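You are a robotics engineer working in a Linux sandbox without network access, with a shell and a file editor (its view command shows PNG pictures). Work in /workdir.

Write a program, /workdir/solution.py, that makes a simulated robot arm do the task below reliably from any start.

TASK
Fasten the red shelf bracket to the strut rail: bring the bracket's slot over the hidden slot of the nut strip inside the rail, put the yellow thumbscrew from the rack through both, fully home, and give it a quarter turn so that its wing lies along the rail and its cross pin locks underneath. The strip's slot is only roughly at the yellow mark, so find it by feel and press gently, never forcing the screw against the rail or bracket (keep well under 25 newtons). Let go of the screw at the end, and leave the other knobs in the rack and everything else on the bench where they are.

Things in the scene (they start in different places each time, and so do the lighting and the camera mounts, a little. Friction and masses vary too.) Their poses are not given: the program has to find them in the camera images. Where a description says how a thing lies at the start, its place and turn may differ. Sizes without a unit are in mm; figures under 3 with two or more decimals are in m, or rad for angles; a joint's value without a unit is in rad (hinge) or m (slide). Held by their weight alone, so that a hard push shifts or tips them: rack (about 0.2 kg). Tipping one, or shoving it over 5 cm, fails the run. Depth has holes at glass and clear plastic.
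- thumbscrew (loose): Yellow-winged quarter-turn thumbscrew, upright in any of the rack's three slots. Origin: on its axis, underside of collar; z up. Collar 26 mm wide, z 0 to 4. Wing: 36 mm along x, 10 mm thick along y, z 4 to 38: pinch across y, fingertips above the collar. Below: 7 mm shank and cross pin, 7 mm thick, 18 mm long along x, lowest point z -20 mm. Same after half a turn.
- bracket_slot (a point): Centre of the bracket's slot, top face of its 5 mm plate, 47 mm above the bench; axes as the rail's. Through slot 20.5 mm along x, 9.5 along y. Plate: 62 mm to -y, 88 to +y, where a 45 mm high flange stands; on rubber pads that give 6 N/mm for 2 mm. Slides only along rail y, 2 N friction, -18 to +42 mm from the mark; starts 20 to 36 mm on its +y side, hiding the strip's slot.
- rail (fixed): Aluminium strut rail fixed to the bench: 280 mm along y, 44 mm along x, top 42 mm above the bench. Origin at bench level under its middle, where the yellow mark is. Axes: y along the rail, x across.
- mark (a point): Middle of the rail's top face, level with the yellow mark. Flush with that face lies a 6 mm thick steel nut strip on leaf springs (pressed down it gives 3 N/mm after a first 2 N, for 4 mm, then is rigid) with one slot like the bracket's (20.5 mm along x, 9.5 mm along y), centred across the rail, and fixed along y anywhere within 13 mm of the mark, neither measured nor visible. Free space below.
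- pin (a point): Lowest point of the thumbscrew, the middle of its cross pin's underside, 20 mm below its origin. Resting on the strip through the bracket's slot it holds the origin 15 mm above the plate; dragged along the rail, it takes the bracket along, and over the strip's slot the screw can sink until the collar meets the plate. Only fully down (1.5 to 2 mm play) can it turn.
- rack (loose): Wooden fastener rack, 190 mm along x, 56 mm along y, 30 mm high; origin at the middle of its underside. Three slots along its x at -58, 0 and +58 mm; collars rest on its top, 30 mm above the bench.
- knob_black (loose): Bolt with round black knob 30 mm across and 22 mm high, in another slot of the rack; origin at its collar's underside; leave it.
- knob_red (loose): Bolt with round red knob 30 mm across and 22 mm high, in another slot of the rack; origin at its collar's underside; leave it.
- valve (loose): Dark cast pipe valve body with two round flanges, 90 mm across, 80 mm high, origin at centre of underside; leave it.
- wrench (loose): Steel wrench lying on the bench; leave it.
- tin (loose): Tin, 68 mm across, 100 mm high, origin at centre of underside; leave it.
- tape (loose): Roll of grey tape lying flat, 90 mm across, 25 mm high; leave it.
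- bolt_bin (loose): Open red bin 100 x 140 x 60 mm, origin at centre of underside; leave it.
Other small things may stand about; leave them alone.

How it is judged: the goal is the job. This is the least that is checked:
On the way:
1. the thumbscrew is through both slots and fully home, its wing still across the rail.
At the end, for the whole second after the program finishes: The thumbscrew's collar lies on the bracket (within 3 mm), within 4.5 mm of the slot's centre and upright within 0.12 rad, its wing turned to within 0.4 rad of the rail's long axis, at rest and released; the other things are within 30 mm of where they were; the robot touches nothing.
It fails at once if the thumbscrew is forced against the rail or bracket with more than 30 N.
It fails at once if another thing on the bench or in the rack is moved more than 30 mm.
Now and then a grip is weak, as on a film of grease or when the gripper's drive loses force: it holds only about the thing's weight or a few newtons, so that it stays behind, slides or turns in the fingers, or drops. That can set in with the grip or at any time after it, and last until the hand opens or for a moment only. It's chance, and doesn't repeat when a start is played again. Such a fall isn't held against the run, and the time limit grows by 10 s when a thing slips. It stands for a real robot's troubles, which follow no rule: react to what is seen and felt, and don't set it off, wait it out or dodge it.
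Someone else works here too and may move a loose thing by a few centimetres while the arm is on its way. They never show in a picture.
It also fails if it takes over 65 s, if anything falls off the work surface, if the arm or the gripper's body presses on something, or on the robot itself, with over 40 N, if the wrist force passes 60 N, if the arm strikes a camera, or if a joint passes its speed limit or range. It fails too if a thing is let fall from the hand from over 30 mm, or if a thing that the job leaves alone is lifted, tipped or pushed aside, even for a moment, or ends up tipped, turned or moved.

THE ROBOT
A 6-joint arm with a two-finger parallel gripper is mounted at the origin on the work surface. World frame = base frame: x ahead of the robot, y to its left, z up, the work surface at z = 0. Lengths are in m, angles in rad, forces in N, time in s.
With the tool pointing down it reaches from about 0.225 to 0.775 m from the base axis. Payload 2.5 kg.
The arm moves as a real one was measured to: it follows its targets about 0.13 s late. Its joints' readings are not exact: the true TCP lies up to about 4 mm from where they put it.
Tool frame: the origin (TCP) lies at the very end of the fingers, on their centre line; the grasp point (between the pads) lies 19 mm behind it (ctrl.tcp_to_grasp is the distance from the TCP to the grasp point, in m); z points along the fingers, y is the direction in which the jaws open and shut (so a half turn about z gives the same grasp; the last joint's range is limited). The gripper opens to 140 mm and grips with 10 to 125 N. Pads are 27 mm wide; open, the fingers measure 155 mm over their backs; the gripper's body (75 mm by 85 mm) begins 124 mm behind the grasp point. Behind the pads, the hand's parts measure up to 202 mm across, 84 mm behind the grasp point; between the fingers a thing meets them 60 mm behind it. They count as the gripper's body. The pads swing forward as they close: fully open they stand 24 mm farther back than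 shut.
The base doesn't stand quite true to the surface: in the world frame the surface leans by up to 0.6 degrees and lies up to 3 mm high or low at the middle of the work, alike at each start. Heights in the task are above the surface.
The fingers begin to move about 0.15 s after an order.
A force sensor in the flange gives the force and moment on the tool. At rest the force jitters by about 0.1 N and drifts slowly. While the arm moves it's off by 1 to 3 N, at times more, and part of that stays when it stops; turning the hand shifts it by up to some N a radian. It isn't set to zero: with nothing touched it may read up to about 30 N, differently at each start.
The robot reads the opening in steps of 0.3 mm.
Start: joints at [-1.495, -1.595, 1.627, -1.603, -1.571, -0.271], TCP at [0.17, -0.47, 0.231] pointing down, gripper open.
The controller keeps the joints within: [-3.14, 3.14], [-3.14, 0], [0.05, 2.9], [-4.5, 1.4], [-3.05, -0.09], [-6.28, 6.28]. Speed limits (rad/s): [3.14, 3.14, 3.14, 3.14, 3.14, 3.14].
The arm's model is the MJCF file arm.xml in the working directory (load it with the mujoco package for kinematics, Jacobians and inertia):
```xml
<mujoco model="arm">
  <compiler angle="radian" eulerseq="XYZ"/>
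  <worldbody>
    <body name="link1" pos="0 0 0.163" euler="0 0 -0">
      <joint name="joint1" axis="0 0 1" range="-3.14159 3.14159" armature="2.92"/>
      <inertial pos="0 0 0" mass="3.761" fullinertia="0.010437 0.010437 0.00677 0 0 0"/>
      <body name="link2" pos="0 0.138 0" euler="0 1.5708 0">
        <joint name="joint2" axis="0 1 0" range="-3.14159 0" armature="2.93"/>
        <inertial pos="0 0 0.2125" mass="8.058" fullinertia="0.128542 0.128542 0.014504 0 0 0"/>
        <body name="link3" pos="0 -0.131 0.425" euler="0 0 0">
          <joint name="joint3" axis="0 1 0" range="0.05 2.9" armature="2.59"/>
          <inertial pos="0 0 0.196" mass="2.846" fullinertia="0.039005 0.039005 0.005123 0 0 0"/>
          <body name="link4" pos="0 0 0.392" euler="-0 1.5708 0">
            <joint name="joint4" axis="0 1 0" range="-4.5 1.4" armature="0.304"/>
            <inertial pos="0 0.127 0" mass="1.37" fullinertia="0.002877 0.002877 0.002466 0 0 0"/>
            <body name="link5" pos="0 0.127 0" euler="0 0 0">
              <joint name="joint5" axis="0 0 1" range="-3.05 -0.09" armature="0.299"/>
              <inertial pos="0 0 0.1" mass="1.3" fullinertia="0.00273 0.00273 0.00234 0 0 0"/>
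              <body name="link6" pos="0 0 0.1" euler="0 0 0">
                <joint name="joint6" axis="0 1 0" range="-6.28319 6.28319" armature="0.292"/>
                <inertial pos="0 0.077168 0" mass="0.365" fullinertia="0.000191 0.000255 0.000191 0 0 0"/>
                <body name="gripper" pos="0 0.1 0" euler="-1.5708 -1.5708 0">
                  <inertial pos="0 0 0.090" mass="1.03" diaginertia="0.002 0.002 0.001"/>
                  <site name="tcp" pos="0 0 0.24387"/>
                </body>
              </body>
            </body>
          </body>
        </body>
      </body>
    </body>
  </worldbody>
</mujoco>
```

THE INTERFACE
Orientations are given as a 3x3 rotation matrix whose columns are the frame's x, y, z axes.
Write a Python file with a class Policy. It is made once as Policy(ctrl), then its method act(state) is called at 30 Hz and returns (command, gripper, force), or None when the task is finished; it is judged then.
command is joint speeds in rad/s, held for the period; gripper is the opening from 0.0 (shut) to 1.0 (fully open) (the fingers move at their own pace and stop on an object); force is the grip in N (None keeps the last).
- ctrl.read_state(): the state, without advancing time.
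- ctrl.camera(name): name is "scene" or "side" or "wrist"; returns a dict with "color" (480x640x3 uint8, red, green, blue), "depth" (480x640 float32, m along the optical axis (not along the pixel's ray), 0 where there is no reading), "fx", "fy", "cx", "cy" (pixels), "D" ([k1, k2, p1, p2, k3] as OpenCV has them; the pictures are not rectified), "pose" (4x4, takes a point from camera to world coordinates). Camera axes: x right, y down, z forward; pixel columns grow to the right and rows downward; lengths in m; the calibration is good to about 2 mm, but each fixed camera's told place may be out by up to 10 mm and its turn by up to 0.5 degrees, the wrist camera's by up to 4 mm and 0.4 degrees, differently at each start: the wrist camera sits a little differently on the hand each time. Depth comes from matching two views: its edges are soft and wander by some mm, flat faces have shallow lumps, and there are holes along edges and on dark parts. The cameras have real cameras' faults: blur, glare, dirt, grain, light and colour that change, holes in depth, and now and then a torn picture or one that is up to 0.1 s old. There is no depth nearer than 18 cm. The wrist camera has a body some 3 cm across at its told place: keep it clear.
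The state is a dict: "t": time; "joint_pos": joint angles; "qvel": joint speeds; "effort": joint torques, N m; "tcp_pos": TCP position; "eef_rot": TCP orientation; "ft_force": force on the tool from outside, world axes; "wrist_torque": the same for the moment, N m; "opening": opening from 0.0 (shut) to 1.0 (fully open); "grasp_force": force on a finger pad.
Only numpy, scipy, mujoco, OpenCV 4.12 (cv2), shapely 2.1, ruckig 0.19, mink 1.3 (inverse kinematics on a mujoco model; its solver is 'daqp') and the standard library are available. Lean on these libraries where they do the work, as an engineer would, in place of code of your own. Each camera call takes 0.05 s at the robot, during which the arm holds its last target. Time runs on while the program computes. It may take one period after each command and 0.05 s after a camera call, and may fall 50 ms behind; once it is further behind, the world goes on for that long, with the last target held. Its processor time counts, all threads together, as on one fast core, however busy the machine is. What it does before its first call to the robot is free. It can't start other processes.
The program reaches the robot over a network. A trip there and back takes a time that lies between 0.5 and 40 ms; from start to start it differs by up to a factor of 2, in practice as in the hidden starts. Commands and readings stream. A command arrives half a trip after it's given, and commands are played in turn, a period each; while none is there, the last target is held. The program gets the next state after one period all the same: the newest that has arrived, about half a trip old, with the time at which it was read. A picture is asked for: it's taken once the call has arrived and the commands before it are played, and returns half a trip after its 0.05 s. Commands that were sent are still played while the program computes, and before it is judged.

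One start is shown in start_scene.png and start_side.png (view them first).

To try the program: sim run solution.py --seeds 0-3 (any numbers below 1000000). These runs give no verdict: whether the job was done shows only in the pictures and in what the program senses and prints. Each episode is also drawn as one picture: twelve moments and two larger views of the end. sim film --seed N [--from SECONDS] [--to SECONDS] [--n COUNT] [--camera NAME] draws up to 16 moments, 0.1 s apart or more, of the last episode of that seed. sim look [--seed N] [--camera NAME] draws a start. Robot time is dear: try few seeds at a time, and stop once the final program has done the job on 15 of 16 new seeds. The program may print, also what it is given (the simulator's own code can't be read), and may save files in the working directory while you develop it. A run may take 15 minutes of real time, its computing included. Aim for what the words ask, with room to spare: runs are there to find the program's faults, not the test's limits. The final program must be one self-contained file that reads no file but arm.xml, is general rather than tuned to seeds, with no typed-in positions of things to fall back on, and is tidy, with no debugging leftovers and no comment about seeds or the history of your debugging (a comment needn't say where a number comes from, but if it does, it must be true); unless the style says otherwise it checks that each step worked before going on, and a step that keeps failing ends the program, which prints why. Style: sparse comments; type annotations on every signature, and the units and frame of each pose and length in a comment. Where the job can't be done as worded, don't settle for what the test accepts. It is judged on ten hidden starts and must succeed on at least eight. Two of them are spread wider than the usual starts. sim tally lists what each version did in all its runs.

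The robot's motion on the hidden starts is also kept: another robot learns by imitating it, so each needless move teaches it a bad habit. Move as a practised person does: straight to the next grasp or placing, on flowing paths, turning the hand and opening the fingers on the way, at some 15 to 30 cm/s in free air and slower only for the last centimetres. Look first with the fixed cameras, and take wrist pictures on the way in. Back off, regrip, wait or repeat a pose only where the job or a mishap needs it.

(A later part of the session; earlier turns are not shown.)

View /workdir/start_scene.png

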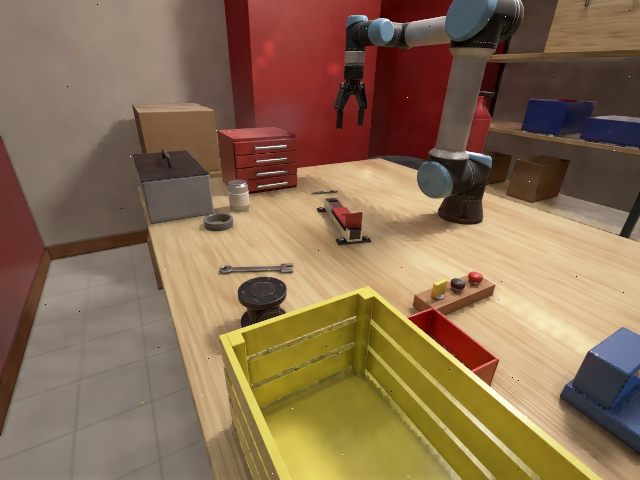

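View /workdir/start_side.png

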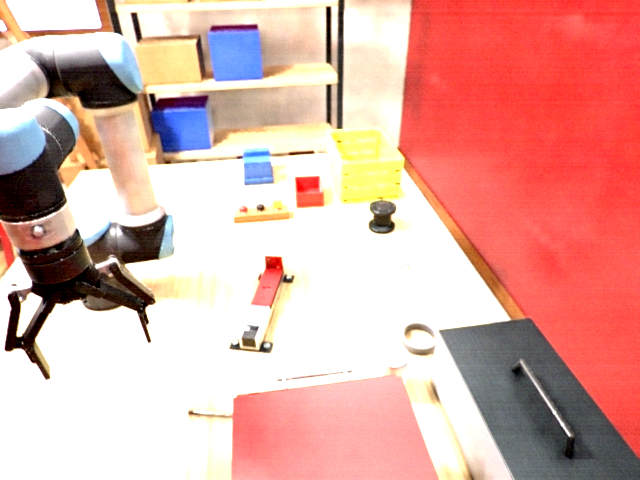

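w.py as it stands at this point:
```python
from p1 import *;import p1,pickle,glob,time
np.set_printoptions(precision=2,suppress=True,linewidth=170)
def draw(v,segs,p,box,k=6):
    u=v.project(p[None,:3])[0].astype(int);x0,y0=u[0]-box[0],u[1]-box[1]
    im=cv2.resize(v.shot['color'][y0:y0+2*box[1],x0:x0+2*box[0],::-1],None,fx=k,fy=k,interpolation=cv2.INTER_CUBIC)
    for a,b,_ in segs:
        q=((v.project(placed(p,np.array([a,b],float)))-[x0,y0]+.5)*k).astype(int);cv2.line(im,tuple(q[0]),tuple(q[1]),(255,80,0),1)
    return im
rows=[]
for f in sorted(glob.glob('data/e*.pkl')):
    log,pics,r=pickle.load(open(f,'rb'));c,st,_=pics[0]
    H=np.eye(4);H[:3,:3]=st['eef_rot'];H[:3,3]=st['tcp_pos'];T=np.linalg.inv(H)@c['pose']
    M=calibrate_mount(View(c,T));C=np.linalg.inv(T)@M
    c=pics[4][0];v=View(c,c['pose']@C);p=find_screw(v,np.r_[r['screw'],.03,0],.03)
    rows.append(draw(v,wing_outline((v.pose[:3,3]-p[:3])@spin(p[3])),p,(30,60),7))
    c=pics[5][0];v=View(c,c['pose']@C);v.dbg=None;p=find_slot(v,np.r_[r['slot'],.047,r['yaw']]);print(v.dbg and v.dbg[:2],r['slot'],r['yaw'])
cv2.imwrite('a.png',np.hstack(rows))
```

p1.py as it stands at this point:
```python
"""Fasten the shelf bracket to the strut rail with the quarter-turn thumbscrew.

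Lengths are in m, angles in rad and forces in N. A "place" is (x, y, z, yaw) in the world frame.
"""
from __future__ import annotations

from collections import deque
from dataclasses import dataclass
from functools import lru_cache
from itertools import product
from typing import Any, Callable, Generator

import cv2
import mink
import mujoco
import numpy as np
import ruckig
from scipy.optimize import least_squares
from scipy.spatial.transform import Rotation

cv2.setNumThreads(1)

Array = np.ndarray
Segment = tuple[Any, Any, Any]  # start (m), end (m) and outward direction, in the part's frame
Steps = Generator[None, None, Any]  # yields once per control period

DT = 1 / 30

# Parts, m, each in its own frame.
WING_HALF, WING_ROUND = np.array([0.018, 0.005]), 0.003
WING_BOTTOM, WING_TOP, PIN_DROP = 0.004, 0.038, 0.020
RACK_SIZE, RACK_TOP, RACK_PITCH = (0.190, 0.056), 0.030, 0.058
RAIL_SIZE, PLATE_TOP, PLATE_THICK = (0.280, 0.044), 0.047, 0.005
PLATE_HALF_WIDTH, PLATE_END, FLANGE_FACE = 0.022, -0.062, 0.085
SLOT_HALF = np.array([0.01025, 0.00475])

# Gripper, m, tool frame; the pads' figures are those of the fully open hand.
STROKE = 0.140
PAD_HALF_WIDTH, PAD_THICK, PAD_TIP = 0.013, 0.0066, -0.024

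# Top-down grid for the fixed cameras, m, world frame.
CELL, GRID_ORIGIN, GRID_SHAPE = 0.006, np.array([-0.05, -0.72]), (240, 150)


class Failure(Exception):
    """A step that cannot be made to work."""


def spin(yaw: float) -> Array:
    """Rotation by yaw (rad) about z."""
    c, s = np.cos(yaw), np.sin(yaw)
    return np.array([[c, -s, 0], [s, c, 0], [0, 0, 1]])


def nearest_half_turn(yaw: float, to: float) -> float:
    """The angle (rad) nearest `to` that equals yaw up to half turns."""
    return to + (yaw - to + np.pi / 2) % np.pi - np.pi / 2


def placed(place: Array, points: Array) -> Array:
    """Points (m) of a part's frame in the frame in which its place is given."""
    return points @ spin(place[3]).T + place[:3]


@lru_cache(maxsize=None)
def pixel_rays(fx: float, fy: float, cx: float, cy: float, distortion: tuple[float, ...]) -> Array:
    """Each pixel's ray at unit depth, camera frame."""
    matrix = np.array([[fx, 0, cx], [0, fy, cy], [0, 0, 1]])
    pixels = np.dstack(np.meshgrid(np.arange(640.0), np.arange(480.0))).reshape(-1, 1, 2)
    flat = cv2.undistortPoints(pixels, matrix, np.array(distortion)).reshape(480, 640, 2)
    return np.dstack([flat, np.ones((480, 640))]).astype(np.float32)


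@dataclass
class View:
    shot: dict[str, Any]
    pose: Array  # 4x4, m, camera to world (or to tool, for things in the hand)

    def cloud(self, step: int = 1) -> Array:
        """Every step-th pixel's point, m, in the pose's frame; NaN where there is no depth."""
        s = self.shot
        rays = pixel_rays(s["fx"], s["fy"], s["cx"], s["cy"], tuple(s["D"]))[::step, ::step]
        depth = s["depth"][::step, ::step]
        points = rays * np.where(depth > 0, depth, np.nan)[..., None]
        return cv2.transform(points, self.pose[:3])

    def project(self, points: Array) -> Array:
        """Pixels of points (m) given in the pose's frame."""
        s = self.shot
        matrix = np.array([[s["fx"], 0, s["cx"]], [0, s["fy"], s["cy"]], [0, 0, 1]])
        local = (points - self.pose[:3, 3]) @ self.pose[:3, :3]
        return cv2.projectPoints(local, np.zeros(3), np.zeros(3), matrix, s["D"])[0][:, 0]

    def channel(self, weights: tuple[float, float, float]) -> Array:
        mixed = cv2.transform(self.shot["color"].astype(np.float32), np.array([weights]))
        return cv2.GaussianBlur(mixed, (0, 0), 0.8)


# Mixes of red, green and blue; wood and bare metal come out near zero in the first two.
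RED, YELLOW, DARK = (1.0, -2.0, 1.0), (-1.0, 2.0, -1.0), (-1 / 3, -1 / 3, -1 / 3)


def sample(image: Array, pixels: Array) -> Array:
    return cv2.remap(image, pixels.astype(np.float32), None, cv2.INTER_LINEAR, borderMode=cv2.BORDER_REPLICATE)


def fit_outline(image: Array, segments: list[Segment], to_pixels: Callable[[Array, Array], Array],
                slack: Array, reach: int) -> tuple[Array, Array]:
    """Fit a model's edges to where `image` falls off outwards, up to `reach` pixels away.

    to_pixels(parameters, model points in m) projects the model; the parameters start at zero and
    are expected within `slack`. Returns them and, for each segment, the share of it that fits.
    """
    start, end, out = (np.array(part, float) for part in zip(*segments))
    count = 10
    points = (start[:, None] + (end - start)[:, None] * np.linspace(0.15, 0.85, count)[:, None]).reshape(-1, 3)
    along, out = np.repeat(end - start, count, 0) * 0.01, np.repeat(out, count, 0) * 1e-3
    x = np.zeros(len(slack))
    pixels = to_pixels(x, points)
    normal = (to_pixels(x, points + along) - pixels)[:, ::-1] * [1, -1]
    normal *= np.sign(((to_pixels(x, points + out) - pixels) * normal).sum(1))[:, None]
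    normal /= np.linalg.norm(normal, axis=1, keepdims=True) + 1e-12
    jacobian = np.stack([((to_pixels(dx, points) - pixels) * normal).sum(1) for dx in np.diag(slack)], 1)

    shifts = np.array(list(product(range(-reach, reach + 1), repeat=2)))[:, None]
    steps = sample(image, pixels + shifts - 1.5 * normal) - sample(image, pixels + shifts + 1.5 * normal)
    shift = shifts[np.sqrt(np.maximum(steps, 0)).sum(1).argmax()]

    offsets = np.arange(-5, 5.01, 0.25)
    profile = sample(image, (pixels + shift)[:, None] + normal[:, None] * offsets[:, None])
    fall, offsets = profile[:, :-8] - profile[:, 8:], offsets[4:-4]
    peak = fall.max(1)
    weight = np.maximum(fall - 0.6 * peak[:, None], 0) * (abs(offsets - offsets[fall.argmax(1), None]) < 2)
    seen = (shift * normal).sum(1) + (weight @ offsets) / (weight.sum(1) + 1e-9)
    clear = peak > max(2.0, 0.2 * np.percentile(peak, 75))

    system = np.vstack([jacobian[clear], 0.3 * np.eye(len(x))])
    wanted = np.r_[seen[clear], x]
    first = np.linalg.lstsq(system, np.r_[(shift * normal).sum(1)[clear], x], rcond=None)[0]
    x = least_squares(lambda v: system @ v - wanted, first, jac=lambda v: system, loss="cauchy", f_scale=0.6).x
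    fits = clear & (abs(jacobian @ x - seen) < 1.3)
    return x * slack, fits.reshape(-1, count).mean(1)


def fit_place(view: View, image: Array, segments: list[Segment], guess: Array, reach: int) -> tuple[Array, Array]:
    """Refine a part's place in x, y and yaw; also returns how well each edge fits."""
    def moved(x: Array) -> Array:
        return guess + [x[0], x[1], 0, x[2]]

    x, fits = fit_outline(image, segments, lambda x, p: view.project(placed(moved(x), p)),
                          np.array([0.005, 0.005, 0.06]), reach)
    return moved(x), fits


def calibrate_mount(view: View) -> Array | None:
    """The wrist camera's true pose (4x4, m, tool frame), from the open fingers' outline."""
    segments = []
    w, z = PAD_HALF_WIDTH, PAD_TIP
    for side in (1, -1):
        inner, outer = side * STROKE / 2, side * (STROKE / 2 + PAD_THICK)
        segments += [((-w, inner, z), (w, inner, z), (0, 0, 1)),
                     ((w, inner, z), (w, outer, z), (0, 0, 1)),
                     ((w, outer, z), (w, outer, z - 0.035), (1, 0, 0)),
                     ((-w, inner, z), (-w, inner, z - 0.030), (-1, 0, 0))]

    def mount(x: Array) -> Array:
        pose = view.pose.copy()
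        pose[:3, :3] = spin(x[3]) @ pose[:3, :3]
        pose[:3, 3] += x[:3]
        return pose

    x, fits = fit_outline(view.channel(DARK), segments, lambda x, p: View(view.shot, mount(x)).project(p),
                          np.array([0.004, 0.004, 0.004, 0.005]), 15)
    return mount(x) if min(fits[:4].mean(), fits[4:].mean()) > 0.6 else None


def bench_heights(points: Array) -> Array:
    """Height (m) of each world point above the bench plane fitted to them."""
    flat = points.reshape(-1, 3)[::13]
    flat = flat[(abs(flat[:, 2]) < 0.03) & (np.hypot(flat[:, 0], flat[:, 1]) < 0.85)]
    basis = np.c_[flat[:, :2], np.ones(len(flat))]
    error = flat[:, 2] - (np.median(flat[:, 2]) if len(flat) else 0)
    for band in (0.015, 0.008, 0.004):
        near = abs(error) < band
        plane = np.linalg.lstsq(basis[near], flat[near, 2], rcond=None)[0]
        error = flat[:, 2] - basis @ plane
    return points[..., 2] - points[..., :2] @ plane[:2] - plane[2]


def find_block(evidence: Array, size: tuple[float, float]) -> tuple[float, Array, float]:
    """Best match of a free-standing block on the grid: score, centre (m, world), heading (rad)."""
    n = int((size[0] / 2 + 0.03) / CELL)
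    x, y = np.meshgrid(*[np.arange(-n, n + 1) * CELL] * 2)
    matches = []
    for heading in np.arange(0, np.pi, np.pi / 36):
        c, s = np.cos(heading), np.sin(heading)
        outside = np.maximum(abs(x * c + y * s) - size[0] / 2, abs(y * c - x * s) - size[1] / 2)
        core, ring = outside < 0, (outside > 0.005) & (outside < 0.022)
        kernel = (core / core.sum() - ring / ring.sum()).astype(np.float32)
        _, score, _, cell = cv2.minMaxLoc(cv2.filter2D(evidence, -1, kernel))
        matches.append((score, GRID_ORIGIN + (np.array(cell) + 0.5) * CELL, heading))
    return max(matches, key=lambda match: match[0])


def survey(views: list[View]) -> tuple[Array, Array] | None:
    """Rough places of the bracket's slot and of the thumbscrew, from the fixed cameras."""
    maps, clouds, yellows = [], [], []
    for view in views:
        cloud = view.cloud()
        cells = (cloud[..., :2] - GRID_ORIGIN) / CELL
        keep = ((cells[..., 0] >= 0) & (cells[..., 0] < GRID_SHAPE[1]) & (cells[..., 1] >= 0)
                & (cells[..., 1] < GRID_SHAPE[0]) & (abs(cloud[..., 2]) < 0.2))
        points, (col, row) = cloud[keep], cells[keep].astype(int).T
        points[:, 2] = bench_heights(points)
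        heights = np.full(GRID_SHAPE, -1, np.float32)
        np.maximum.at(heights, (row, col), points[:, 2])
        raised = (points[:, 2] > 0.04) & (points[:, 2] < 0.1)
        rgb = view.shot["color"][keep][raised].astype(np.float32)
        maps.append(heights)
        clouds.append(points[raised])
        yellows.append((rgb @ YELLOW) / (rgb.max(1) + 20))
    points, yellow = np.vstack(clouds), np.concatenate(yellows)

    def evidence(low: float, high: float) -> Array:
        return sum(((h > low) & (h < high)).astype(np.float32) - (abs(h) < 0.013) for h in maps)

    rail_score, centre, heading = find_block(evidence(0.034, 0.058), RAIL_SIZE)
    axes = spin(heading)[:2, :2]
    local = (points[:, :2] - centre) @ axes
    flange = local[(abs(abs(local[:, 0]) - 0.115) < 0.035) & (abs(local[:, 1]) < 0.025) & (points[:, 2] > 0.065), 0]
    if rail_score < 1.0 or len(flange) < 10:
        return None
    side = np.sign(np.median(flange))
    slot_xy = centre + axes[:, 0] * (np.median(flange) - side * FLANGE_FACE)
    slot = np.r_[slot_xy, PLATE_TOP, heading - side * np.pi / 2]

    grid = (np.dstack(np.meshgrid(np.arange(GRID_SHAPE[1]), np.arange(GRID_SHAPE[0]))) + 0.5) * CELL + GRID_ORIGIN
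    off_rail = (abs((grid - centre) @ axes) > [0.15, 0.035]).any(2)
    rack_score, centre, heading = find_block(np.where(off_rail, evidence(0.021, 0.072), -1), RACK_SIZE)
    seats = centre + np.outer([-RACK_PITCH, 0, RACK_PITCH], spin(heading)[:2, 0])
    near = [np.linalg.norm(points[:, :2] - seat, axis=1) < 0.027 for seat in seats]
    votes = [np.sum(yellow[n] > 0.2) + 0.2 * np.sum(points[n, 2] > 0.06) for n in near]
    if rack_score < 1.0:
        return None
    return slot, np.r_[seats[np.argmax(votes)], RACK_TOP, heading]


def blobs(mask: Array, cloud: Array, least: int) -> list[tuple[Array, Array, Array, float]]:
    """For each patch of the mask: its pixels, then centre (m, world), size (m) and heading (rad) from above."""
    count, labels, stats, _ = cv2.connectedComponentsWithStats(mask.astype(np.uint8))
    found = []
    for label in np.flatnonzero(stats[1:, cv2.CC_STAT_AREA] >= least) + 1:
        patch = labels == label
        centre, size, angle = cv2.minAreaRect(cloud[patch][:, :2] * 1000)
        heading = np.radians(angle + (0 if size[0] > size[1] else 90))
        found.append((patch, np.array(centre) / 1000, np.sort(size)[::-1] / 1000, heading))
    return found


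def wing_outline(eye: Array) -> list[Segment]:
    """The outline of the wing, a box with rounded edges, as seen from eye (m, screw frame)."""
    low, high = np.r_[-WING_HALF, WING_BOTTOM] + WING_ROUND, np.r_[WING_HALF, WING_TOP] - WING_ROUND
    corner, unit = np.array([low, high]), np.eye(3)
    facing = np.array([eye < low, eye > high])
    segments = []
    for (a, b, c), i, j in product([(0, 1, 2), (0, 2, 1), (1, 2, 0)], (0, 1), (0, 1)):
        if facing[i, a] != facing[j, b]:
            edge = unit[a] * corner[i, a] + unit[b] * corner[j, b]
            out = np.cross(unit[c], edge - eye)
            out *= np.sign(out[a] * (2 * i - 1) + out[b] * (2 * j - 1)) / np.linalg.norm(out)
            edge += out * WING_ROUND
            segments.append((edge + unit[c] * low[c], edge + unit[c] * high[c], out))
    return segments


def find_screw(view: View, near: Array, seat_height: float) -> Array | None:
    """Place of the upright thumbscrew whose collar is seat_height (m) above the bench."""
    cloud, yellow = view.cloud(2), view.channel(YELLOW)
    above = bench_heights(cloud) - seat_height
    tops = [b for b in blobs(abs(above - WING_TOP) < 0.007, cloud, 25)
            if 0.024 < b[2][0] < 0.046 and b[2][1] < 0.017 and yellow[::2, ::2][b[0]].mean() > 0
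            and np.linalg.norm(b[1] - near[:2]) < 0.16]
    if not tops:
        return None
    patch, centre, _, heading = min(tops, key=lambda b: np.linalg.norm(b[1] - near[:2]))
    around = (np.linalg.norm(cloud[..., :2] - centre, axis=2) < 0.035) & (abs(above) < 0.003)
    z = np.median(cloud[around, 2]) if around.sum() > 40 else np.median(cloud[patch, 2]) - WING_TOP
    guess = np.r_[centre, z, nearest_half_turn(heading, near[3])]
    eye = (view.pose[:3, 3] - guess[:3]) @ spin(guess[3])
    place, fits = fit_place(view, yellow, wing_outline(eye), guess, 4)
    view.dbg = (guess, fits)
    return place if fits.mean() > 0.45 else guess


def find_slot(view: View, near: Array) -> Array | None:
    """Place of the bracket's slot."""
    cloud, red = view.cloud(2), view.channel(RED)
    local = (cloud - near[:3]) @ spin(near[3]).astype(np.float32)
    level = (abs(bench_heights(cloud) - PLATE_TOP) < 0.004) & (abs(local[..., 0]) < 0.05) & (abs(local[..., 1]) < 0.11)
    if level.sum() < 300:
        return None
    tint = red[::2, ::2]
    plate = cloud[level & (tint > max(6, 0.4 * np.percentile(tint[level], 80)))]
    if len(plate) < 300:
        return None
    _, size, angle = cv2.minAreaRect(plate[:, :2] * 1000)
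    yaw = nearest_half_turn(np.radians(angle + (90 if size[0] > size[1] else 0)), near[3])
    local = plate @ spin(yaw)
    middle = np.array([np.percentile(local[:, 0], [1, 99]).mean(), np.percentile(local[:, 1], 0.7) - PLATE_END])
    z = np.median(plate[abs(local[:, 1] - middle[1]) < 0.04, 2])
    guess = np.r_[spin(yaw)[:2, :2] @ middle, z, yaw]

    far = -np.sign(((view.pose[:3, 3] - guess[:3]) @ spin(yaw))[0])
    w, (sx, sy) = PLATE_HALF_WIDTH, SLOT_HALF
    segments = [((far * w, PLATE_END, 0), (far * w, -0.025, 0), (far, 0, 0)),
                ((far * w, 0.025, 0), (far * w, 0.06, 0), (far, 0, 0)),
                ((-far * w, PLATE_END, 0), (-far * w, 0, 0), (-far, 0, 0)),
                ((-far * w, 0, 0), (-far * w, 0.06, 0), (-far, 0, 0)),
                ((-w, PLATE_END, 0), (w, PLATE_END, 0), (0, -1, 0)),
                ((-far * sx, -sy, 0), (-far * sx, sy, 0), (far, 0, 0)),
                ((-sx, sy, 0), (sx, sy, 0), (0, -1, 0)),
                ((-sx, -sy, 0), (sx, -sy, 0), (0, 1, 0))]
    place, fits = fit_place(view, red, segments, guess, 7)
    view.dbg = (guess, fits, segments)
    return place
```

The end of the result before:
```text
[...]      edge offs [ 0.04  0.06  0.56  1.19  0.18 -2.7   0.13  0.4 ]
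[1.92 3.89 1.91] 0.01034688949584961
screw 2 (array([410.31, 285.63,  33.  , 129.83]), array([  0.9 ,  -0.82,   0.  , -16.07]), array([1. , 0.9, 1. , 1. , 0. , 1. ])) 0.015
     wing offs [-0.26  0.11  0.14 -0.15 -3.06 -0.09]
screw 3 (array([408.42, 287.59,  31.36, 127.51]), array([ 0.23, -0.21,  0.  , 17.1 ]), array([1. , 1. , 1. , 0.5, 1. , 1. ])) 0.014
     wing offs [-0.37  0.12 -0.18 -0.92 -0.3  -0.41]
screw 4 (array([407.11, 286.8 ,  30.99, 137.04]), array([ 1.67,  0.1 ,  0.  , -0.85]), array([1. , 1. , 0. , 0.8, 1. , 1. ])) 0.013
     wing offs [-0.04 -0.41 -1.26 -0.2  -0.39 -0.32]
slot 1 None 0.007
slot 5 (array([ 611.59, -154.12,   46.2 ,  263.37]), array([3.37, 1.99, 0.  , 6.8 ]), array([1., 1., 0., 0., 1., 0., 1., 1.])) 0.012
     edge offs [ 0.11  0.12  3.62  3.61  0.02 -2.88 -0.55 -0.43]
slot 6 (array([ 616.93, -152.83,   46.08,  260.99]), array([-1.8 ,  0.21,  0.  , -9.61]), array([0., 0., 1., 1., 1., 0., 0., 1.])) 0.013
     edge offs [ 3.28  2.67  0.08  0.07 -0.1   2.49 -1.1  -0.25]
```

```bash
cd /workdir; cat > w.py <<'E'
from p1 import *;import p1,pickle,glob,time
log,pics,r=pickle.load(open('data/e0.598.pkl','rb'));o=[]
for i in(2,3,4):
    c=pics[i][0];v=View(c,c['pose']);cl=v.cloud();h=bench_heights(cl)
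    u=v.project(np.array([[.679,.163,.06]]))[0].astype(int);sl=np.s_[u[1]-60:u[1]+60,u[0]-50:u[0]+50]
    im=cv2.applyColorMap(np.clip(np.nan_to_num(h)/.09*255,0,255).astype(np.uint8),cv2.COLORMAP_TURBO);im[np.isnan(h)]=0
    y=cv2.cvtColor(np.clip(v.channel(YELLOW)+100,0,255).astype(np.uint8),cv2.COLOR_GRAY2BGR)
    o.append(cv2.resize(np.hstack([c['color'][sl][...,::-1],im[sl],y[sl]]),None,fx=4,fy=4,interpolation=0))
    cl=v.cloud(2);print([(b[1],b[2],v.channel(YELLOW)[::2,::2][b[0]].mean()) for b in blobs(abs(bench_heights(cl)-.068)<.007,cl,25)])
cv2.imwrite('a.png',np.vstack(o))
E
python w.py
```

View /workdir/a.png

```text
[(array([0.78042523, 0.18541364]), array([0.0668799 , 0.01551701]), np.float32(8.9864435)), (array([0.76980005, 0.22961168]), array([0.01822089, 0.00865476]), np.float32(1.8923236)), (array([0.6354455 , 0.00455078]), array([0.04689424, 0.00172767]), np.float32(-87.758675)), (array([0.6785119 , 0.16353452]), array([0.0321975 , 0.00949714]), np.float32(76.57582))]
[(array([0.77285223, 0.23359013]), array([0.03511336, 0.00929555]), np.float32(4.8388376)), (array([0.73558539, 0.38429605]), array([0.05215114, 0.0072386 ]), np.float32(74.76088)), (array([0.63503217, 0.00364383]), array([0.04912085, 0.01032026]), np.float32(-150.47206)), (array([0.67408813, 0.16514867]), array([0.02383643, 0.00916391]), np.float32(31.698614))]
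[(array([0.7733432 , 0.23401149]), array([0.03602565, 0.00949156]), np.float32(4.6645126)), (array([0.67834424, 0.16258183]), array([0.03492118, 0.00992536]), np.float32(102.91394)), (array([0.63398364, 0.0035117 ]), array([0.04880563, 0.00343766]), np.float32(-148.3772))]
```

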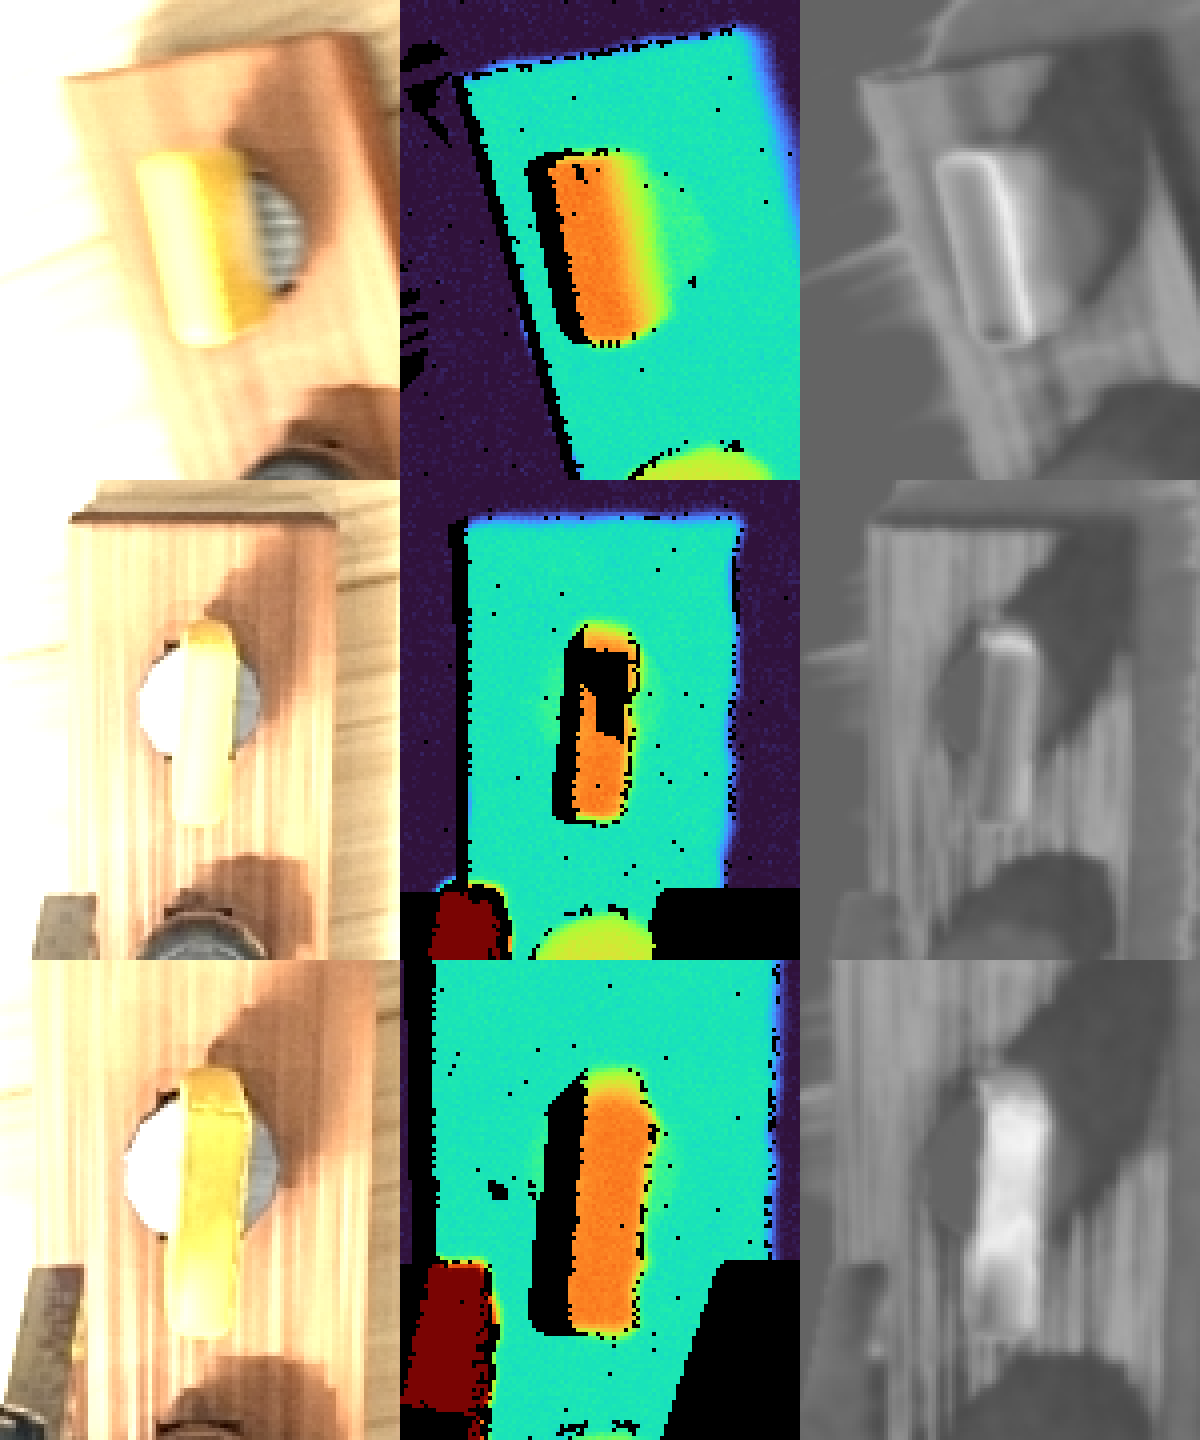

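```bash
cd /workdir; python - <<'E'
s=open('p1.py').read()
s=s.replace("PLATE_HALF_WIDTH, PLATE_END, FLANGE_FACE = 0.022","PLATE_HALF_WIDTH, PLATE_END, FLANGE_FACE = 0.025")
s=s.replace("WING_ROUND = np.array([0.018, 0.005]), 0.003","WING_ROUND = np.array([0.018, 0.005]), 0.0035")
a=s.index('    system = np.vstack');b=s.index('def fit_place')
s=s[:a]+'''    # A last column lets the whole outline swell or shrink, as blur and exposure make it.
    jacobian = np.c_[jacobian, np.full(len(seen), 0.3)]
    system = np.vstack([jacobian[clear], 0.3 * np.eye(len(slack) + 1)])
    wanted = np.r_[seen[clear], x, 0]
    x = np.r_[x, 0]
    for loss in ("soft_l1", "cauchy"):
        x = least_squares(lambda v: system @ v - wanted, x, jac=lambda v: system, loss=loss, f_scale=0.7).x
    fits = clear & (abs(jacobian @ x - seen) < 1.3)
    return x[:-1] * slack, fits.reshape(-1, count).mean(1)


'''+s[b:]
s=s.replace("    count, labels, stats, _ = cv2.connectedComponentsWithStats(mask.astype(np.uint8))\n    found = []\n    for label in np.flatnonzero(stats[1:, cv2.CC_STAT_AREA] >= least) + 1:\n        patch = labels == label",
"    _, labels = cv2.connectedComponents(cv2.dilate(mask.astype(np.uint8), np.ones((9, 9), np.uint8)))\n    found = []\n    for label in np.flatnonzero(np.bincount(labels[mask]) >= least):\n        patch = mask & (labels == label)")
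a=s.index('    tops = [b for');b=s.index('    guess = np.r_[centre, z, nearest')
s=s[:a]+'''    seat = cloud[abs(above) < 0.003]
    tops = []
    for patch, centre, size, heading in blobs(abs(above - WING_TOP + 0.002) < 0.008, cloud, 25):
        around = seat[np.linalg.norm(seat[:, :2] - centre, axis=1) < 0.03]
        if 0.02 < size[0] < 0.046 and size[1] < 0.018 and len(around) > 0.7 * patch.sum() \\
                and yellow[::2, ::2][patch].mean() > 0:
            tops.append((np.linalg.norm(centre - near[:2]), centre, heading, np.median(around[:, 2])))
    if not tops:
        return None
    _, centre, heading, z = min(tops, key=lambda top: top[0])
'''+s[b:]
s=s.replace("""(guess, fits, segments)
    return place""","""(guess, fits, segments)
    return place if fits[:4].mean() > 0.45 and fits[4:].max() > 0.6 else None""")
open('p1.py','w').write(s)
E
python v.py
cat > p2.py <<'E'


class Axes:
    """Jerk-limited motion of a few coordinates, which can be redirected at any time."""

    def __init__(self, position: Array, acceleration: list[float], jerk: list[float]) -> None:
        n = len(position)
        self.planner, self.now, self.next = ruckig.Ruckig(n, DT), ruckig.InputParameter(n), ruckig.OutputParameter(n)
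        self.now.current_position = list(position)
        self.now.max_acceleration, self.now.max_jerk = acceleration, jerk
        self.now.synchronization = ruckig.Synchronization.Phase
        self.aim(position, [1.0] * n)

    @property
    def position(self) -> Array:
        return np.array(self.now.current_position)

    def aim(self, goal: Any, speeds: Any) -> None:
        self.now.control_interface = ruckig.ControlInterface.Position
        self.now.target_position, self.now.max_velocity = list(goal), list(speeds)
        self.now.target_velocity = [0.0] * len(goal)
        self.goal, self.arrived = np.array(goal), False

    def drive(self, velocity: Any) -> None:
        self.now.control_interface = ruckig.ControlInterface.Velocity
        self.now.target_velocity = list(velocity)

    def step(self) -> None:
        self.arrived = self.planner.update(self.now, self.next) == ruckig.Result.Finished
        self.next.pass_to_input(self.now)


class Arm:
    """Turns the downward-pointing TCP's motion (m and rad, world) into joint speeds."""

    def __init__(self, model: mujoco.MjModel, state: dict[str, Any]) -> None:
        self.joints = mink.Configuration(model, state["joint_pos"])
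        self.task = mink.FrameTask("tcp", "site", position_cost=1.0, orientation_cost=0.3)
        self.limits = [mink.ConfigurationLimit(model),
                       mink.VelocityLimit(model, {f"joint{i}": 2.6 for i in range(1, 7)})]
        x, y, z, yaw = tool_place(state)
        self.plane = Axes(np.array([x, y, yaw]), [0.8, 0.8, 6.0], [8.0, 8.0, 50.0])
        self.height = Axes(np.array([z]), [0.9], [12.0])

    @property
    def place(self) -> Array:
        """Where the TCP has been told to be."""
        return np.insert(self.plane.position, 2, self.height.position)

    @property
    def way_left(self) -> float:
        return float(np.linalg.norm((self.plane.goal - self.plane.position)[:2]))

    def head_for(self, place: Array, speed: float = 0.28) -> None:
        """Move level to the place's x, y and yaw at speed (m/s)."""
        way = abs(place[:2] - self.plane.position[:2]) + 1e-6
        speed *= way.max() / np.linalg.norm(way)
        self.plane.aim(place[[0, 1, 3]], [speed, speed, 1.5])

    def level(self, z: float, speed: float = 0.2) -> None:
        self.height.aim([z], [speed])

    def drive(self, velocity: Array, turn: float = 0.0) -> None:
        """Move at velocity (m/s, world), turning at turn (rad/s)."""
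        self.plane.drive([velocity[0], velocity[1], turn])
        self.height.drive([velocity[2]])

    def step(self) -> Array:
        self.plane.step()
        self.height.step()
        place = self.place
        turn = mink.SO3.from_matrix(spin(place[3]) @ POINTING_DOWN)
        self.task.set_target(mink.SE3.from_rotation_and_translation(turn, place[:3]))
        speeds = mink.solve_ik(self.joints, [self.task], DT, "daqp", damping=1e-8, limits=self.limits)
        self.joints.integrate_inplace(speeds, DT)
        return speeds


POINTING_DOWN = np.diag([1.0, -1.0, -1.0])


def tool_place(state: dict[str, Any]) -> Array:
    rotation = state["eef_rot"]
    return np.r_[state["tcp_pos"], np.arctan2(rotation[1, 0], rotation[0, 0])]


def tool_pose(state: dict[str, Any]) -> Array:
    """4x4, m, tool to world."""
    pose = np.eye(4)
    pose[:3, :3], pose[:3, 3] = state["eef_rot"], state["tcp_pos"]
    return pose


GRIP_HEIGHT = 0.0075
GRIP_FORCE = 60.0
OPEN = 0.05 / STROKE
CARRY = 0.14


class Policy:
    def __init__(self, ctrl: Any) -> None:
        self.ctrl = ctrl
        self.model = mujoco.MjModel.from_xml_path("arm.xml")
        self.script: Steps | None = None
        self.opening = 1.0
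        self.forces: deque[Array] = deque(maxlen=8)
        self.zero = np.zeros(3)

    def act(self, state: dict[str, Any]) -> tuple[Array, float, float] | None:
        self.state = state
        self.forces.append(state["ft_force"])
        if self.script is None:
            self.arm = Arm(self.model, state)
            self.script = self.job()
        try:
            next(self.script)
        except StopIteration:
            return None
        except Failure as why:
            print(f"Stopped: {why}")
            return None
        return self.arm.step(), self.opening, GRIP_FORCE

    def note(self, *a): pass

    @property
    def tcp(self) -> Array:
        return tool_place(self.state)

    @property
    def force(self) -> Array:
        return self.state["ft_force"] - self.zero

    def tare(self) -> None:
        self.zero = np.mean(self.forces, axis=0)

    def until(self, done: Callable[[], bool], seconds: float = 8.0) -> Steps:
        for _ in range(round(seconds / DT)):
            if done():
                return True
            yield
        return False

    def wait(self, seconds: float) -> Steps:
        yield from self.until(lambda: False, seconds)

    def look(self) -> View:
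        shot = self.ctrl.camera("wrist")
        return View(shot, shot["pose"] @ self.mount_error)

    def job(self) -> Steps:
        arm = self.arm
        shot = self.ctrl.camera("wrist")
        told = np.linalg.inv(tool_pose(self.state)) @ shot["pose"]
        self.mount = calibrate_mount(View(shot, told))
        self.mount_error = np.linalg.inv(told) @ self.mount
        shots = [self.ctrl.camera(n) for n in ("scene", "side")]
        slot, screw = survey([View(s, s["pose"]) for s in shots])
        slot[3] = nearest_half_turn(slot[3], slot[3])
        self.note('survey', slot, screw, (self.mount - told)[:3, 3])
        screw[3] = nearest_half_turn(screw[3], slot[3])
        self.opening = OPEN
        arm.head_for(screw)
        arm.level(0.15, 0.035)
        yield from self.until(lambda: arm.way_left < 0.07)
        s = find_screw(self.look(), screw, RACK_TOP); self.note('screw1', s)
        if s is not None: screw = s
        arm.head_for(screw)
        arm.level(screw[2] + 0.06, 0.15)
        yield
        yield from self.until(lambda: arm.plane.arrived and arm.height.arrived)
        s = find_screw(self.look(), screw, RACK_TOP); self.note('screw2', s)
        screw = s
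        arm.head_for(screw)
        arm.level(screw[2] + GRIP_HEIGHT, 0.12)
        self.opening = 0.03 / STROKE
        yield
        yield from self.until(lambda: arm.height.arrived)
        self.opening = 0.0
        self.note('close')
        yield from self.wait(0.8)
        self.look()
        self.note('lift')
        arm.level(CARRY)
        yield from self.until(lambda: arm.place[2] > 0.085)
        self.look()
        arm.head_for(slot)
        yield
        yield from self.until(lambda: arm.way_left < 0.045)
        s = find_slot(self.look(), slot); self.note('slot1', s)
        if s is not None: slot = s
        arm.head_for(slot)
        touch = slot[2] + PIN_DROP + GRIP_HEIGHT
        arm.level(touch + 0.012, 0.15)
        yield
        yield from self.until(lambda: arm.plane.arrived and arm.height.arrived)
        s = find_slot(self.look(), slot); self.note('slot2', s)
        if s is not None: slot = s
        touch = slot[2] + PIN_DROP + GRIP_HEIGHT
        arm.head_for(slot)
        arm.level(touch - 0.012, 0.012)
        yield from self.until(lambda: self.tcp[2] < touch + 0.004)
        self.tare(); self.note('enter', touch)
        yield from self.until(lambda: self.force[2] > 4, 3)
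        arm.level(self.tcp[2] - 0.0008)
        yield from self.wait(0.5)
        self.note('contact', self.tcp[2] - touch, self.force)
        if self.tcp[2] - touch > -0.004: raise Failure('on plate')
        self.look()
        R = spin(slot[3]); y0 = self.tcp[:3].copy()
        while self.force[2] > 3 and abs(self.force[:2]).max() < 12 and np.linalg.norm(self.tcp[:3] - y0) < 0.055:
            arm.drive(R @ [0, -0.015, 0]); yield
        self.note('drop', (self.tcp[:3] - y0) @ R, self.force)
        arm.head_for(np.r_[self.tcp[:3] + R @ [0, -0.002, 0], slot[3]])
        arm.level(touch - 0.024, 0.012)
        yield from self.wait(0.2)
        yield from self.until(lambda: self.force[2] > 4 or abs(self.force[:2]).max() > 12, 3)
        arm.level(self.tcp[2] - 0.0003)
        yield from self.wait(0.4)
        self.note('home', self.tcp[2] - touch, self.force)
        if self.tcp[2] - touch > -0.018: raise Failure('not home')
        self.look()
        arm.head_for(arm.place + [0, 0, 0, -np.pi / 2])
        yield
        yield from self.until(lambda: arm.plane.arrived)
        yield from self.wait(0.3)
        self.note('turned', self.force)
        self.opening = OPEN
        yield from self.wait(0.4)
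        arm.level(0.115)
        yield
        yield from self.until(lambda: arm.height.arrived)
        s = find_screw(self.look(), slot, PLATE_TOP); self.note('final', s, slot)
E
cat > devtail.py <<'E'


import pickle as _pk, os as _os, time as _tm
np.set_printoptions(precision=4, suppress=True, linewidth=170)
_Base = Policy
class _Ctrl:
    def __init__(s, c, p): s.c = c; s.p = p; s.tcp_to_grasp = c.tcp_to_grasp
    def camera(s, n):
        r = s.c.camera(n); s.p.pics.append((n, r, s.p.state)); return r
    def read_state(s): return s.c.read_state()
class Policy(_Base):
    def __init__(s, c):
        s.pics = []; s.log = []; s.notes = []
        super().__init__(_Ctrl(c, s))
    def note(s, *a):
        s.notes.append((s.state['t'], a)); print(f"{s.state['t']:.2f}", *a)
    def act(s, st):
        try: r = super().act(st)
        except Exception:
            import traceback; print(traceback.format_exc()); r = None
        s.log.append((st, s.arm.place, s.zero.copy(), s.opening))
        if r is None:
            n = 'r%05d' % (abs(s.log[0][0]['ft_force'][0]) * 1e6 % 1e5); print('LOG', n)
            _pk.dump((s.log, s.pics, s.notes, getattr(s, 'mount', None), getattr(s, 'mount_error', None)), open(f'data/{n}.pkl', 'wb'))
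        return r
E
cat p1.py p2.py devtail.py > dev.py; sim run dev.py --seeds 0-1
```

```text
[ 2.99 -0.43  1.05] 0.015685319900512695
screw 2 (array([ 463.87,  148.06,   29.74, -292.37]), array([ -0.27,  -1.74,   0.  , -35.15]), array([0.4, 1. , 1. , 0.6, 0. , 1. ])) 0.056
     wing offs [-0.83 -1.   -1.27 -2.59 -4.06 -1.08]
screw 3 (array([ 462.14,  147.64,   29.51, -397.42]), array([ 0.7 , -1.14,  0.  , 64.59]), array([1. , 1. , 1. , 1. , 0.7, 0.7])) 0.015
     wing offs [-1.23 -1.55 -1.64 -3.65 -0.67 -0.6 ]
screw 4 (array([ 462.68,  147.04,   29.51, -343.94]), array([ -0.39,   0.07,   0.  , -15.29]), array([1., 1., 1., 1., 1., 1.])) 0.012
     wing offs [-0.33 -0.55 -0.31 -0.47 -0.3  -0.51]
slot 1 (array([ 429.24,  -86.23,   47.45, -249.61]), array([0.83, 1.  , 0.  , 4.17]), array([1., 1., 1., 1., 1., 1., 1., 1.])) 0.012
     edge offs [ 0.07  0.07  0.05  0.02 -0.39 -0.15  0.08 -0.2 ]
slot 5 (array([ 428.74,  -85.07,   47.08, -250.94]), array([  0.91,   0.33,   0.  , -10.76]), array([1., 1., 1., 1., 1., 1., 1., 1.])) 0.015
     edge offs [ 0.25  0.25  0.12  0.11  0.21 -0.14 -0.42 -0.04]
slot 6 (array([ 428.44,  -84.96,   47.13, -249.5 ]), array([ 1.5 ,  0.62,  0.  , -9.17]), array([1. , 1. , 1. , 1. , 1. , 1. , 1. , 0.3])) 0.013
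     edge offs [ 0.36  0.3   0.15  0.16  0.2  -0.11  0.13  0.63]
[0.08 1.06 3.24] 0.012707948684692383
screw 2 (array([ 559.32,  193.05,   30.11, -248.69]), array([  -1.09,   -1.42,    0.  , -119.26]), array([1. , 1. , 1. , 1. , 0.5, 1. ])) 0.017
     wing offs [-0.26 -0.32 -0.62 -0.62 -0.83 -0.5 ]
screw 3 (array([ 557.48,  193.16,   28.9 , -282.93]), array([ 0.68, -0.31,  0.  ,  5.53]), array([1., 1., 1., 1., 1., 1.])) 0.016
     wing offs [-0.37 -0.51 -0.48 -0.47 -0.44 -0.66]
screw 4 (array([ 557.36,  192.28,   28.76, -295.63]), array([-0.43,  0.07,  0.  , 15.61]), array([1., 1., 1., 1., 1., 1.])) 0.018
     wing offs [-0.35 -0.53 -0.4  -0.49 -0.49 -0.62]
slot 1 (array([433.42, -99.1 ,  48.78,  44.41]), array([ 0.22,  1.  ,  0.  , -2.89]), array([1., 1., 1., 1., 1., 1., 1., 1.])) 0.015
     edge offs [ 0.19  0.19  0.26  0.23 -0.3   0.08  0.15 -0.27]
slot 5 (array([432.23, -98.13,  47.47,  41.73]), array([ 0.8 ,  0.62,  0.  , -2.13]), array([1., 1., 1., 1., 1., 1., 1., 1.])) 0.012
     edge offs [ 0.38  0.51  0.18  0.18  0.1  -0.32 -0.15 -0.12]
slot 6 (array([432.02, -98.26,  47.53,  43.18]), array([ 1.07, -0.01,  0.  , -0.32]), array([0.9, 1. , 1. , 1. , 1. , 1. , 0.2, 1. ])) 0.011
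     edge offs [0.32 0.41 0.2  0.25 0.17 0.03 0.04 0.13]
[2.44 0.34 2.48] 0.009444713592529297
screw 2 (array([ 681.63,  164.93,   27.55, -289.57]), array([ -0.28,  -2.75,   0.  , -26.54]), array([1. , 0.7, 0.7, 1. , 0.3, 1. ])) 0.012
     wing offs [ 0.34  1.07  0.48  0.25 -3.02  0.16]
screw 3 (array([ 678.27,  162.81,   26.56, -322.33]), array([ 2.42,  0.14,  0.  , 23.07]), array([0. , 1. , 0.9, 1. , 1. , 0.9])) 0.012
     wing offs [ 1.21 -0.19 -0.5  -0.58  0.1   0.02]
screw 4 (array([ 679.39,  162.63,   26.6 , -301.13]), array([ 0.52, -0.43,  0.  , 15.02]), array([1., 1., 1., 1., 1., 0.])) 0.014
     wing offs [ 0.26  0.24  0.28  0.3   0.02 -1.52]
slot 1 (array([ 614.48,  -81.26,   46.59, -294.49]), array([ 0.37,  0.21,  0.  , -2.88]), array([1. , 0. , 0.9, 0.8, 1. , 1. , 1. , 1. ])) 0.012
     edge offs [0.37 3.23 0.59 0.34 0.2  0.35 0.23 0.14]
slot 5 (array([ 612.84,  -81.26,   44.55, -297.58]), array([ 0.36,  0.05,  0.  , -3.58]), array([1., 1., 1., 1., 1., 1., 1., 1.])) 0.011
     edge offs [0.27 0.28 0.32 0.46 0.13 0.79 0.26 0.19]
slot 6 (array([ 612.44,  -81.54,   44.65, -300.61]), array([0.2 , 0.14, 0.  , 2.85]), array([1. , 1. , 1. , 1. , 1. , 0.9, 1. , 1. ])) 0.013
     edge offs [ 0.11  0.33 -0.07  0.39  0.18  0.43  0.25  0.25]
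[1.92 3.89 1.92] 0.011668205261230469
screw 2 (array([410.33, 285.92,  33.01, 127.16]), array([  1.03,  -0.95,   0.  , -41.96]), array([1. , 0.9, 1. , 1. , 0. , 1. ])) 0.01
     wing offs [-0.21  0.18  0.15 -0.15 -2.72 -0.1 ]
screw 3 (array([408.02, 287.5 ,  31.35, 146.22]), array([ 0.63, -0.11,  0.  , -1.61]), array([1. , 1. , 1. , 0.8, 1. , 1. ])) 0.013
     wing offs [-0.36 -0.26 -0.44 -0.45 -0.12 -0.35]
screw 4 (array([407.74, 286.9 ,  31.02, 119.9 ]), array([ 1.05, -0.  ,  0.  , 16.28]), array([1. , 0.8, 1. , 0.9, 1. , 1. ])) 0.013
     wing offs [-0.29 -0.17 -0.54 -0.64 -0.38 -0.36]
slot 1 None 0.008
slot 5 (array([ 614.3 , -153.48,   46.19,  262.68]), array([0.66, 1.35, 0.  , 7.49]), array([1., 1., 1., 1., 1., 1., 1., 1.])) 0.015
     edge offs [-0.13 -0.06 -0.16 -0.09 -0.07 -0.18 -0.63 -0.36]
slot 6 (array([ 614.21, -153.62,   46.07,  263.52]), array([  0.92,   1.  ,   0.  , -12.14]), array([0.8, 1. , 1. , 1. , 1. , 1. , 0. , 1. ])) 0.015
     edge offs [-0.09 -0.   -0.16 -0.03 -0.17 -0.25 -2.81 -0.22]
seed 0: ran (17.12 s, 0.17 s of it while the program computed)
  peaks (forces smoothed over 0.04 s; joint_speed as a share of its limit): {'wrist_N': 7.97, 'joint_speed': 0.47}
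  printed:
    0.00 survey [ 0.604  -0.0833  0.047  -0.2618] [0.6701 0.1609 0.03   2.9671] [0.0024 0.0003 0.0025]
    3.16 screw1 [ 0.681   0.1668  0.0272 -0.1094]
    3.88 screw2 [ 0.6793  0.1628  0.0266 -0.3017]
    4.60 close
    5.40 lift
    6.93 slot1 [ 0.6122 -0.0806  0.0437 -0.2987]
    7.62 slot2 [ 0.6122 -0.082   0.0446 -0.3018]
    8.43 enter 0.07207341507077217
    9.73 contact -0.006042345947576452 [-1.6597  0.6885  5.3372]
    11.29 drop [ 0.0001 -0.02   -0.    ] [-0.146   0.5696  1.5403]
    12.96 home -0.019783339878413547 [0.7544 2.2476 4.0018]
    14.74 turned [12.573   1.0592  3.4945]
    15.78 final [ 0.6067 -0.1023  0.0447 -1.8712] [ 0.6122 -0.082   0.0446 -0.3018]
    LOG r88114
seed 1: ran (18.16 s, 0.17 s of it while the program computed)
  peaks (forces smoothed over 0.04 s; joint_speed as a share of its limit): {'wrist_N': 7.05, 'joint_speed': 0.47}
  printed:
    0.00 survey [ 0.6179 -0.1565  0.047   0.2618] [0.4112 0.2799 0.03   0.0873] [0.0019 0.0039 0.0019]
    3.12 screw1 [0.4086 0.2872 0.0317 0.1632]
    3.82 screw2 [0.4078 0.2868 0.0309 0.1167]
    4.53 close
    5.33 lift
    7.63 slot1 [ 0.6135 -0.1531  0.0458  0.2627]
    8.32 slot2 [ 0.6141 -0.1536  0.046   0.2633]
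    9.17 enter 0.07350603133440017
    10.47 contact -0.005839454644289449 [-0.4997  0.2731  5.1305]
    12.32 drop [ 0.0001 -0.0244 -0.0001] [0.8218 0.7963 2.6194]
    13.99 home -0.019850065026289714 [-0.3549  1.3221  3.8313]
    15.78 turned [-0.9647 -4.911   3.5278]
    16.81 final [ 0.6215 -0.1783  0.0461 -1.3137] [ 0.6141 -0.1536  0.046   0.2633]
    LOG r23305
seed 0 drawn, picture: /workdir/pics/film_14_0.png
seed 1 drawn, picture: /workdir/pics/film_14_1.png
2 run
```

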